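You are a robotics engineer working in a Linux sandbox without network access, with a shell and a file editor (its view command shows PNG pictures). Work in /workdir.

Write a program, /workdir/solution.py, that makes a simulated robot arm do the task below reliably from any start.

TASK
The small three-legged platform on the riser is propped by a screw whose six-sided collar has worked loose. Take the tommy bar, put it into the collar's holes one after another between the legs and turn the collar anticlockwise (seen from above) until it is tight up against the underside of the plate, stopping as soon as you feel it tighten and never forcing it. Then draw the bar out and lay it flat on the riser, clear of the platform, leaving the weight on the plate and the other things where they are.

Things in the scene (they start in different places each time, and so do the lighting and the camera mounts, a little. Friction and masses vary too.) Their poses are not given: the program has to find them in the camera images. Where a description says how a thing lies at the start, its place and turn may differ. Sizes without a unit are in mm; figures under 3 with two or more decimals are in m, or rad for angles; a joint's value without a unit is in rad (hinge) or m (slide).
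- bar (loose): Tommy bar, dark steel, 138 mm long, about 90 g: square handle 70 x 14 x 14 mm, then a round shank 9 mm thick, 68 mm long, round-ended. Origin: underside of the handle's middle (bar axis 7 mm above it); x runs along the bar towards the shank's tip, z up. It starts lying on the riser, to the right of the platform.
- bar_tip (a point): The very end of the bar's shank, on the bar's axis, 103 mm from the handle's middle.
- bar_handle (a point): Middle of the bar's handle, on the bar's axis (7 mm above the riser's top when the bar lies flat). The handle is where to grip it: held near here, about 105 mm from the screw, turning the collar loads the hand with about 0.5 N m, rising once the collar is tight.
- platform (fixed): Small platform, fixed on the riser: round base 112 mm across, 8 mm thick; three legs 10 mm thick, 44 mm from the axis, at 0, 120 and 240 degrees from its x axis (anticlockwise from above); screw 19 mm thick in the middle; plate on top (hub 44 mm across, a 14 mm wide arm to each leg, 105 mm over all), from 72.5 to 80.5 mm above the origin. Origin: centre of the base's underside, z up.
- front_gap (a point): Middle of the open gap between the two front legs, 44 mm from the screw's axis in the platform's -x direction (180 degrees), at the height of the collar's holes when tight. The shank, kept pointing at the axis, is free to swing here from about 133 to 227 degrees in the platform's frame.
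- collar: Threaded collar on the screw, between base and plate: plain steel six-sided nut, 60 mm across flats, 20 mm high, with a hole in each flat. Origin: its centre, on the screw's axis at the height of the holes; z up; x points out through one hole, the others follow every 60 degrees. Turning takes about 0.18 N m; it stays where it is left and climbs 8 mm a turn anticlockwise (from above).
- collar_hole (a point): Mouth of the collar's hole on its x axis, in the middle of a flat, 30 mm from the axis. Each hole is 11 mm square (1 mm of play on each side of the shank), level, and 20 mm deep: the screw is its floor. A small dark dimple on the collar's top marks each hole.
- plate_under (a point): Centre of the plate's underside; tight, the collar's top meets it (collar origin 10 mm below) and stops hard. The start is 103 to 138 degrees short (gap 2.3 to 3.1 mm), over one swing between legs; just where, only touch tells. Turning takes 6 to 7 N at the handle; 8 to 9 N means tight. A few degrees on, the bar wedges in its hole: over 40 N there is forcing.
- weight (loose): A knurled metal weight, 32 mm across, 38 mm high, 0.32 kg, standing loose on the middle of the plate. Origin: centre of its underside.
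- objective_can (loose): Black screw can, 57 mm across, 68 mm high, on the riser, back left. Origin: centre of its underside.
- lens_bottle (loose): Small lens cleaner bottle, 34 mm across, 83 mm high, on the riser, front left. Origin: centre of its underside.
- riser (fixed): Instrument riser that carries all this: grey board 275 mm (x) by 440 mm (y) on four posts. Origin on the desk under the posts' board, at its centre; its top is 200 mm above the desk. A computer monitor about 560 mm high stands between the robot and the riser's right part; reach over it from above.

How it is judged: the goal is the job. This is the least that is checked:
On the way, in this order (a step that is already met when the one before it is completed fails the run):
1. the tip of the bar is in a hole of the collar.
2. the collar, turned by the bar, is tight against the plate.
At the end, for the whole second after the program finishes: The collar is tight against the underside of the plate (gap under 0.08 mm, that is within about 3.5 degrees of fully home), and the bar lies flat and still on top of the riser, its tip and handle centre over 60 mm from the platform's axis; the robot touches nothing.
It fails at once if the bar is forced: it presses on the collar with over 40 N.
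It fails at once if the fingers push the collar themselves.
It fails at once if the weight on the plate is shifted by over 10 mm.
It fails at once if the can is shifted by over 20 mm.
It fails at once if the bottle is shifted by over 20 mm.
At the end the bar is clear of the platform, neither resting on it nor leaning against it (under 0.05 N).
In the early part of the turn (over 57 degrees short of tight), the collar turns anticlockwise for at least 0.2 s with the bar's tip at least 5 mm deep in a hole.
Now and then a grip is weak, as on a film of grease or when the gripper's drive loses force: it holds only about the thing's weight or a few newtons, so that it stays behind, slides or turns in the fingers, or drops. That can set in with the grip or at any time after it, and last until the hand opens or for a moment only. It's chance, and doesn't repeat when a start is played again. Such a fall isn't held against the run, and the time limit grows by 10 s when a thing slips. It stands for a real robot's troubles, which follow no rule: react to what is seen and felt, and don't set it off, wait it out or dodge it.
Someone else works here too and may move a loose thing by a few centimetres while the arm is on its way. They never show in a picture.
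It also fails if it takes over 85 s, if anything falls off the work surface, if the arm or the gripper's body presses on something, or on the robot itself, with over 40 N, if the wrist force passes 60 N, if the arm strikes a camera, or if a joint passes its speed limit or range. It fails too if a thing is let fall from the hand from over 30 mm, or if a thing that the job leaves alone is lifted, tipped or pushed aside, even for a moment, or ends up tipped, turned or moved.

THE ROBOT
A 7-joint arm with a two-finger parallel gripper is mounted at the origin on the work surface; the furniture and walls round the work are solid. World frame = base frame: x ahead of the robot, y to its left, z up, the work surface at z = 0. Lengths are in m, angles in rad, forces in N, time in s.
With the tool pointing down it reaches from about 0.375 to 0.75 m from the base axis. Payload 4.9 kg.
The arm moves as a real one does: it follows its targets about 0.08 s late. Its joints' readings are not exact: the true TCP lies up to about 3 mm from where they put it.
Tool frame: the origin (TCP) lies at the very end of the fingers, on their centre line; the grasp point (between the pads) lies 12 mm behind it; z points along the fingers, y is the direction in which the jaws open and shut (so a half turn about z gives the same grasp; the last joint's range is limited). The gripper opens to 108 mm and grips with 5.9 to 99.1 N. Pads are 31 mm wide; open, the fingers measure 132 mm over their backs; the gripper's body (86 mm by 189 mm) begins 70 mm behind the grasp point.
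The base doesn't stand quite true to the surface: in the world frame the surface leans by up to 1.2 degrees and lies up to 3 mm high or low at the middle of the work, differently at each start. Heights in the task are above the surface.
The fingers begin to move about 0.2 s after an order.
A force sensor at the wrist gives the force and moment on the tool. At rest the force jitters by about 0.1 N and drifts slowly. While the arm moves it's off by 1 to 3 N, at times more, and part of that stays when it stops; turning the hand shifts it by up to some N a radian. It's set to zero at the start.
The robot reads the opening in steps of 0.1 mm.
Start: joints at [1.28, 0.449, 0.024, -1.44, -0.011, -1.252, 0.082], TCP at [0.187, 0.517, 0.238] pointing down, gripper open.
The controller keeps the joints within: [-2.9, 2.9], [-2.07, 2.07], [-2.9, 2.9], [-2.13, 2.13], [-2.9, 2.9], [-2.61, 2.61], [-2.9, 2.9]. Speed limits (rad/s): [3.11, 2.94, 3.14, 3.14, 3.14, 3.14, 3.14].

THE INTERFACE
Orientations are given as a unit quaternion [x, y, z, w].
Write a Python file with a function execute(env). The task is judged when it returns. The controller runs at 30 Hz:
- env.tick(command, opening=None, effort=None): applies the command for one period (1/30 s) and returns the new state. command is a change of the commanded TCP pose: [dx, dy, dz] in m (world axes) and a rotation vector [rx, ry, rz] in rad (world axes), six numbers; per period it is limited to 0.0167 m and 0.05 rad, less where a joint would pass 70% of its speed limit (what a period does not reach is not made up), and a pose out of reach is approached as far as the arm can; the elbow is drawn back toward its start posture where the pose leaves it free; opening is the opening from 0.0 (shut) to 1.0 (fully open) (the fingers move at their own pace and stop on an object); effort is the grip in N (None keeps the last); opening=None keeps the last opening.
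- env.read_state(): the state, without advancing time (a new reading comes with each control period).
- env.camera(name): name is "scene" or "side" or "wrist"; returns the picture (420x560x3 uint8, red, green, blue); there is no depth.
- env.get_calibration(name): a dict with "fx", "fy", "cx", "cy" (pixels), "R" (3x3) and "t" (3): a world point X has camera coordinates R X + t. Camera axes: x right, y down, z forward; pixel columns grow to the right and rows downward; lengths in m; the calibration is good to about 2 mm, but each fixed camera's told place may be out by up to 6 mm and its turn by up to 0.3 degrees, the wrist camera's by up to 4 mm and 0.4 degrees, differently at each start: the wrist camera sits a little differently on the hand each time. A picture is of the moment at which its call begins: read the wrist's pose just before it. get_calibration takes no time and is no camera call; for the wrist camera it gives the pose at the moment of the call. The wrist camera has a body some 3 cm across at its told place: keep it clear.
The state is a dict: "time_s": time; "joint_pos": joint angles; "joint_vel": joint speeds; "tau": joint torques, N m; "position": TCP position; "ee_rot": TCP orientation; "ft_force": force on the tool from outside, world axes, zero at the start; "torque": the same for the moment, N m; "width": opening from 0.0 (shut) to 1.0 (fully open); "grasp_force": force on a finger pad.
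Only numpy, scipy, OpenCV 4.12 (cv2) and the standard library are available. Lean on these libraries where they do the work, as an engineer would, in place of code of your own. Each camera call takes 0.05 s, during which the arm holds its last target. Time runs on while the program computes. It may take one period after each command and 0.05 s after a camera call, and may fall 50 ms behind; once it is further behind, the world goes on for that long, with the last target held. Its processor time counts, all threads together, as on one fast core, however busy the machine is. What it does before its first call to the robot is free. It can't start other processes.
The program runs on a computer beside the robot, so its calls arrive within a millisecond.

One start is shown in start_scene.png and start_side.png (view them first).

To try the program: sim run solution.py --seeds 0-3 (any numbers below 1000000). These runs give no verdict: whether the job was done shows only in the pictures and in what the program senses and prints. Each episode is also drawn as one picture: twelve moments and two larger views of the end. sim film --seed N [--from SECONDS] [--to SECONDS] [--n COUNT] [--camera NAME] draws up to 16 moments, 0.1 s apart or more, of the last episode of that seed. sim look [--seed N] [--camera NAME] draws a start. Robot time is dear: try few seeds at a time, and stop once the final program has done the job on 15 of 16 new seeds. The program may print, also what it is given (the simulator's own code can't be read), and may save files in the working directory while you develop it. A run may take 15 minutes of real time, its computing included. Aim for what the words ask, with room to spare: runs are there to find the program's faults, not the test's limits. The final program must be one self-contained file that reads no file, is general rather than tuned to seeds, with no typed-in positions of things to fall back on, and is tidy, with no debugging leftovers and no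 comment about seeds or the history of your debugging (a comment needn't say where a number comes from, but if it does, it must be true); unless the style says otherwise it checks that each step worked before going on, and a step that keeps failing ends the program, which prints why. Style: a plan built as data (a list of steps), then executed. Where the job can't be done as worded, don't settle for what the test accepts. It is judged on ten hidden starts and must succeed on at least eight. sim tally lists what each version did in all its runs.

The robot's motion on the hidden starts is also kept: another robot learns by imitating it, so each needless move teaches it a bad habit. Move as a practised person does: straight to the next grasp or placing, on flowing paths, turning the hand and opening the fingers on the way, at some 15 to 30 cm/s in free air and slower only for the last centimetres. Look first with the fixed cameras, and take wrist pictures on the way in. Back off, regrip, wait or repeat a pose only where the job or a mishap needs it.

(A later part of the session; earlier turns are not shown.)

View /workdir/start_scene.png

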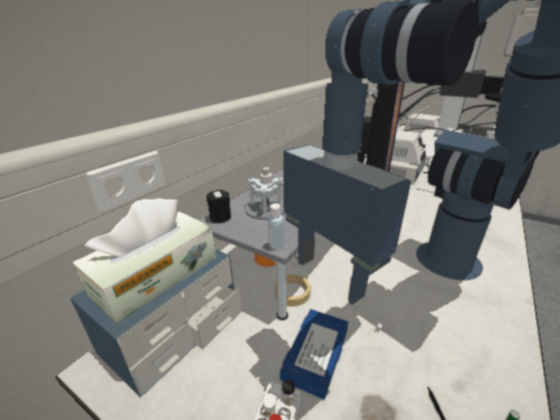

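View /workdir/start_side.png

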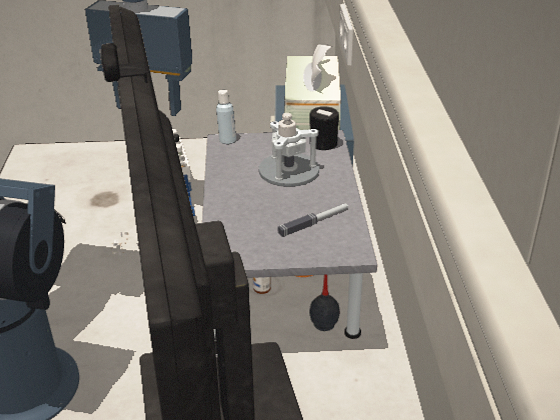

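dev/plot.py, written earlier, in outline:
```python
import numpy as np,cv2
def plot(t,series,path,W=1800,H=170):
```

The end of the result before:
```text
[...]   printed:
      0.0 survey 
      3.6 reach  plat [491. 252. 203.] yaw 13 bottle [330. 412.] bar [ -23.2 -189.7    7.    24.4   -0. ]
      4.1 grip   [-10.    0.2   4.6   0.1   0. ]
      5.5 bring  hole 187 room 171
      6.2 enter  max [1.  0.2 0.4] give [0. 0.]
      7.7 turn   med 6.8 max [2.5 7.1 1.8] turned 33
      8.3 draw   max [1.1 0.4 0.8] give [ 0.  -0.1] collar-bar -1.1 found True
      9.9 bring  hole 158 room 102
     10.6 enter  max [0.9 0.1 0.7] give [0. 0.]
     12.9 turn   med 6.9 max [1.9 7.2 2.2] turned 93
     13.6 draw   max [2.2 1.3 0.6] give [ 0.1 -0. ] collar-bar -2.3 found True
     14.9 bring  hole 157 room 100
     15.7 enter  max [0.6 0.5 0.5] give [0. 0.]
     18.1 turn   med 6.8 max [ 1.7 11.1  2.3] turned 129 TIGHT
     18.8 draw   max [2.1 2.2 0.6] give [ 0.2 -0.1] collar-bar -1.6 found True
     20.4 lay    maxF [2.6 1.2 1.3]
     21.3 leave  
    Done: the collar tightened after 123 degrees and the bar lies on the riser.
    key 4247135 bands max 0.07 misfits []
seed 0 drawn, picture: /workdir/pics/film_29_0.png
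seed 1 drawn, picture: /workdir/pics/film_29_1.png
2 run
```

```bash
cd /workdir; cat > dev/show.py <<'E'
import sys;sys.path.insert(0,'dev')
from plot import *
import pickle
np.set_printoptions(precision=2,suppress=True,linewidth=200)
log,pics,ev,bands=pickle.load(open(f'dev/r_{sys.argv[1]}.pkl','rb'))
a,b=(float(sys.argv[2]),float(sys.argv[3])) if len(sys.argv)>2 else (0,999)
log=[l for l in log if a<=l[1]['time_s']<=b]
t=np.array([l[1]['time_s'] for l in log]);P=np.array([l[1]['position'] for l in log]);L=np.array([l[3] for l in log]).T;c=np.array([l[4] for l in log]).T
v=np.r_[0,np.linalg.norm(np.diff(P,axis=0),axis=1)/np.diff(t)]
err=(P-np.array([l[5][:3,3] for l in log]))
err=np.array([e@l[5][:3,:3] for e,l in zip(err,log)])
plot(t,[('speed',v),('xyz',P.T),('angle',c[0]*57.3),('radius',c[1]*1e3),('load push/side/up',L),('Mz',np.array([l[1]['torque'][2] for l in log])),('err hand xyz',np.clip(err.T*1e3,-6,6)),('open',np.array([l[1]['width']*108 for l in log]).clip(0,50)),('grip',np.array([l[1]['grasp_force'] for l in log]))],'dev/a.png',H=150)
if len(sys.argv)>4:
  for i,n,r,x in ev:
    if a<=pics[i][0]<=b: print(i,'%.2f'%pics[i][0],pics[i][1][:5],n,r,x[:3]*1e3,x[6:9]*1e3,x[9:13]*57.3,x[13:]*[1e3,1e3,1e3,57.3,57.3])
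W=[p for p in pics if p[2]=='wrist' and a<=p[0]<=b];W=[W[int(i)] for i in np.unique(np.linspace(0,len(W)-1,16).round())]
ims=[cv2.putText(p[4][:340,:,::-1].copy(),'%.2f %s'%p[:2],(5,15),0,.5,(0,255,255)) for p in W];ims+=[ims[0]*0]*(-len(ims)%4)
cv2.imwrite('dev/b.png',np.vstack([np.hstack(ims[i:i+4]) for i in range(0,len(ims),4)]))
E
python3 dev/show.py 4149349 0 99 v | grep -v 'bar '
```

View /workdir/dev/a.png

View /workdir/pics/film_29_0.png

```text
1 0.15 surve fingers True [-0.38 -0.47  0.62] [470.5 257.  200. ] [0. 0. 0. 0.] [ -50. -177.    7.   15.    0.]
4 1.10 reach fingers True [-0.6  -0.48  0.47] [470.5 257.  200. ] [0. 0. 0. 0.] [ -50. -177.    7.   15.    0.]
5 1.45 reach fingers True [-0.71 -0.43  0.42] [470.5 257.  200. ] [0. 0. 0. 0.] [ -50. -177.    7.   15.    0.]
6 1.80 reach fingers True [-0.77 -0.39  0.37] [470.5 257.  200. ] [0. 0. 0. 0.] [ -50. -177.    7.   15.    0.]
6 1.80 reach plate True [-0.72 -0.52  0.52] [474.71 255.78 205.28] [-0.05 -0.08 -7.85  0.  ] [ -55.  -174.5    7.    15.     0. ]
6 1.80 reach collar True [-0.74 -0.52  0.52] [474.63 256.34 205.68] [  0.29  -0.05  -7.83 -14.04] [ -55.  -174.5    7.    15.     0. ]
7 2.15 reach fingers True [-0.76 -0.46  0.48] [474.7  256.23 205.66] [  0.27  -0.09  -7.85 -14.06] [ -49.89 -170.44    6.99   17.75   -0.  ]
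7 2.15 reach plate True [-0.6  -0.46  0.57] [473.85 256.37 205.79] [  0.4   -0.02  -7.92 -14.14] [ -49.91 -170.57    6.99   17.67   -0.  ]
7 2.15 reach collar True [-0.6  -0.44  0.56] [473.7  256.48 205.92] [  0.48   0.07  -7.92 -14.07] [ -49.82 -170.72    6.99   17.62   -0.  ]
8 2.50 reach plate True [-0.5  -0.55  0.68] [473.15 256.46 205.81] [  0.52   0.1   -7.97 -14.11] [ -49.91 -171.      6.99   17.75    0.  ]
8 2.50 reach collar True [-0.5  -0.54  0.68] [473.09 256.51 205.83] [  0.55   0.13  -7.97 -14.08] [ -49.89 -171.05    6.99   17.73    0.  ]
9 2.85 reach plate None [-0.52 -0.56  0.69] [473.1  256.53 205.85] [  0.59   0.13  -7.97 -14.08] [ -49.87 -171.35    6.97   17.77   -0.  ]
10 3.20 reach plate None [-0.53 -0.63  0.74] [472.97 256.32 205.73] [  0.61   0.13  -7.98 -14.09] [ -49.92 -171.49    6.96   17.79   -0.  ]
12 4.30 bring plate None [-0.56 -0.47  0.64] [473.25 256.3  205.78] [  0.63   0.11  -7.98 -14.1 ] [-9.88  0.1   4.54  0.05  0.01]
13 4.65 bring plate True [-0.54 -0.48  0.65] [473.4  256.85 206.16] [  0.64   0.13  -8.   -14.11] [-9.83  0.08  4.71  0.04 -0.01]
13 4.65 bring collar True [-0.54 -0.47  0.65] [473.37 256.97 206.1 ] [  0.66   0.13  -7.98 -14.13] [-9.85  0.09  4.63  0.04  0.  ]
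14 5.00 bring plate True [-0.44 -0.48  0.68] [473.65 257.75 205.84] [  0.66   0.15  -8.03 -14.15] [-9.94  0.08  4.39  0.03 -0.02]
14 5.00 bring collar True [-0.44 -0.48  0.68] [473.64 257.77 205.99] [  0.68   0.15  -8.03 -14.17] [-9.93  0.08  4.41  0.03 -0.02]
15 5.35 bring plate True [-0.4  -0.38  0.6 ] [474.02 258.49 205.95] [  0.71   0.14  -8.06 -14.17] [-9.96  0.07  4.35  0.03  0.  ]
15 5.35 bring collar True [-0.42 -0.37  0.59] [474.09 258.48 205.95] [  0.69   0.11  -8.06 -14.2 ] [-9.94  0.07  4.37  0.02  0.03]
16 6.27 enter plate True [-0.43 -0.37  0.58] [474.13 258.62 205.91] [  0.69   0.11  -8.05 -14.19] [-9.94  0.07  4.37  0.03  0.02]
16 6.27 enter collar True [-0.46 -0.38  0.58] [474.23 258.57 206.02] [  0.66   0.05  -8.05 -14.18] [-9.91  0.06  4.43  0.02  0.07]
17 8.42 draw  plate True [-0.46 -0.35  0.54] [474.31 256.23 205.8 ] [ 0.66  0.04 -8.05 32.09] [-9.9   0.06  4.46  0.02  0.08]
17 8.42 draw  collar True [-0.46 -0.35  0.54] [474.29 256.23 205.84] [ 0.66  0.05 -8.05 28.65] [-9.9   0.06  4.46  0.02  0.07]
18 8.67 draw  plate True [-0.45 -0.34  0.54] [474.27 256.26 205.81] [ 0.66  0.05 -8.05 28.66] [-9.9   0.06  4.45  0.02  0.07]
18 8.67 draw  collar True [-0.45 -0.35  0.54] [474.26 256.27 205.85] [ 0.66  0.05 -8.05 28.68] [-9.91  0.06  4.45  0.02  0.07]
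19 9.12 bring plate True [-0.43 -0.29  0.46] [474.19 256.77 205.88] [ 0.65  0.03 -8.07 28.69] [-9.88  0.05  4.53  0.02  0.09]
19 9.12 bring collar True [-0.43 -0.29  0.44] [474.12 256.89 206.08] [ 0.67  0.04 -8.06 28.68] [-9.88  0.05  4.52  0.02  0.08]
20 9.47 bring plate True [-0.43 -0.18  0.23] [474.22 258.04 206.36] [ 0.68  0.01 -8.06 28.71] [-9.83  0.05  4.7   0.01  0.11]
20 9.47 bring collar True [-0.43 -0.16  0.21] [474.29 258.07 206.37] [ 0.67 -0.02 -8.06 28.66] [-9.81  0.04  4.73  0.01  0.14]
21 9.82 bring plate True [-0.41 -0.07  0.03] [474.77 259.02 206.69] [ 0.67 -0.03 -8.06 28.68] [-9.76  0.04  4.89  0.01  0.15]
21 9.82 bring collar True [-0.42 -0.06  0.02] [474.84 259.05 206.7 ] [ 0.66 -0.05 -8.05 28.66] [-9.75  0.03  4.92  0.01  0.17]
22 10.17 bring plate True [-0.42 -0.08  0.01] [474.9  259.22 206.81] [ 0.66 -0.04 -8.05 28.67] [-9.74  0.04  4.93  0.01  0.16]
22 10.17 bring collar True [-0.44 -0.05 -0.02] [475.   259.25 206.8 ] [ 0.65 -0.07 -8.05 28.65] [-9.73  0.03  4.97  0.01  0.19]
23 10.98 enter plate True [-0.44 -0.06 -0.  ] [474.91 259.22 206.73] [ 0.65 -0.07 -8.05 28.65] [-9.73  0.03  4.96  0.01  0.18]
23 10.98 enter collar True [-0.47 -0.04 -0.02] [474.99 259.2  206.86] [ 0.63 -0.12 -8.04 28.66] [-9.71  0.03  5.01  0.    0.21]
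24 13.90 draw  plate True [-0.46 -0.01 -0.08] [474.68 256.16 206.63] [ 0.63 -0.13 -8.04 92.23] [-9.69  0.03  5.06  0.    0.23]
24 13.90 draw  collar True [-0.47 -0.01 -0.08] [474.67 256.17 206.67] [ 0.63 -0.13 -8.04 87.31] [-9.69  0.03  5.06  0.    0.22]
25 14.15 draw  plate True [-0.46 -0.01 -0.08] [474.65 256.21 206.63] [ 0.63 -0.13 -8.05 87.32] [-9.69  0.02  5.06  0.    0.23]
25 14.15 draw  collar True [-0.46 -0.01 -0.08] [474.63 256.24 206.67] [ 0.63 -0.13 -8.05 87.35] [-9.69  0.02  5.06  0.    0.22]
26 14.60 bring plate True [-0.45  0.03 -0.15] [474.53 256.67 206.66] [ 0.63 -0.15 -8.06 87.36] [-9.67  0.02  5.12 -0.    0.24]
26 14.60 bring collar True [-0.45  0.04 -0.16] [474.49 256.8  206.87] [ 0.64 -0.14 -8.05 87.33] [-9.67  0.02  5.12 -0.    0.24]
27 14.95 bring plate True [-0.45  0.14 -0.36] [474.6  257.91 207.2 ] [ 0.66 -0.16 -8.06 87.36] [-9.62  0.01  5.28 -0.01  0.27]
27 14.95 bring collar True [-0.45  0.15 -0.37] [474.63 257.95 207.22] [ 0.66 -0.18 -8.06 87.32] [-9.61  0.01  5.3  -0.01  0.28]
28 15.30 bring plate True [-0.44  0.24 -0.55] [475.08 258.89 207.47] [ 0.66 -0.2  -8.06 87.33] [-9.56  0.01  5.45 -0.01  0.3 ]
28 15.30 bring collar True [-0.45  0.25 -0.57] [475.16 258.92 207.51] [ 0.65 -0.22 -8.05 87.32] [-9.55  0.    5.48 -0.01  0.32]
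29 15.65 bring plate True [-0.44  0.25 -0.58] [475.26 259.09 207.62] [ 0.65 -0.22 -8.05 87.33] [-9.55  0.    5.5  -0.01  0.31]
29 15.65 bring collar True [-0.45  0.26 -0.6 ] [475.34 259.14 207.59] [ 0.64 -0.23 -8.05 87.33] [-9.54  0.    5.52 -0.01  0.32]
30 16.50 enter plate True [-0.45  0.25 -0.59] [475.23 259.11 207.5 ] [ 0.64 -0.23 -8.05 87.32] [-9.54  0.    5.51 -0.01  0.32]
30 16.50 enter collar True [-0.48  0.26 -0.6 ] [475.29 259.09 207.6 ] [ 0.63 -0.26 -8.05 87.34] [-9.53 -0.    5.54 -0.01  0.34]
31 17.65 draw  plate True [-0.48  0.26 -0.6 ] [475.18 258.96 207.52] [ 0.63 -0.27 -8.05 94.99] [-9.53 -0.    5.54 -0.01  0.34]
31 17.65 draw  collar True [-0.49  0.27 -0.61] [475.21 258.95 207.57] [ 0.63 -0.28 -8.05 92.03] [-9.52 -0.01  5.55 -0.01  0.35]
32 17.90 draw  plate True [-0.49  0.27 -0.61] [475.24 258.98 207.55] [ 0.63 -0.28 -8.05 92.04] [-9.52 -0.01  5.54 -0.01  0.35]
32 17.90 draw  collar True [-0.49  0.27 -0.61] [475.25 258.97 207.56] [ 0.62 -0.28 -8.05 92.05] [-9.52 -0.01  5.55 -0.01  0.35]
33 18.35 lay t plate True [-0.49  0.29 -0.63] [475.18 258.83 207.47] [ 0.62 -0.29 -8.05 92.04] [-9.51 -0.01  5.58 -0.01  0.36]
33 18.35 lay t collar True [-0.5   0.28 -0.63] [475.2  258.82 207.48] [ 0.62 -0.29 -8.05 92.05] [-9.51 -0.01  5.58 -0.01  0.36]
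34 18.70 lay t plate True [-0.43  0.36 -0.72] [474.83 258.04 207.24] [ 0.67 -0.32 -8.06 92.01] [-9.5  -0.01  5.61 -0.02  0.39]
34 18.70 lay t collar True [-0.43  0.36 -0.71] [474.82 258.04 207.25] [ 0.67 -0.32 -8.06 91.99] [-9.5  -0.01  5.61 -0.02  0.38]
35 19.05 lay t plate True [-0.36  0.32 -0.68] [474.49 257.45 206.9 ] [ 0.72 -0.32 -8.08 91.96] [-9.52 -0.01  5.53 -0.02  0.38]
35 19.05 lay t collar True [-0.37  0.33 -0.69] [474.51 257.41 206.96] [ 0.71 -0.32 -8.08 91.98] [-9.52 -0.02  5.55 -0.02  0.38]
36 19.40 lay t plate None [-0.37  0.33 -0.69] [474.51 257.41 206.96] [ 0.71 -0.32 -8.08 91.98] [-9.52 -0.02  5.55 -0.02  0.38]
37 19.75 lay t plate None [-0.37  0.33 -0.69] [474.51 257.41 206.96] [ 0.71 -0.32 -8.08 91.98] [-9.52 -0.02  5.55 -0.02  0.38]
```

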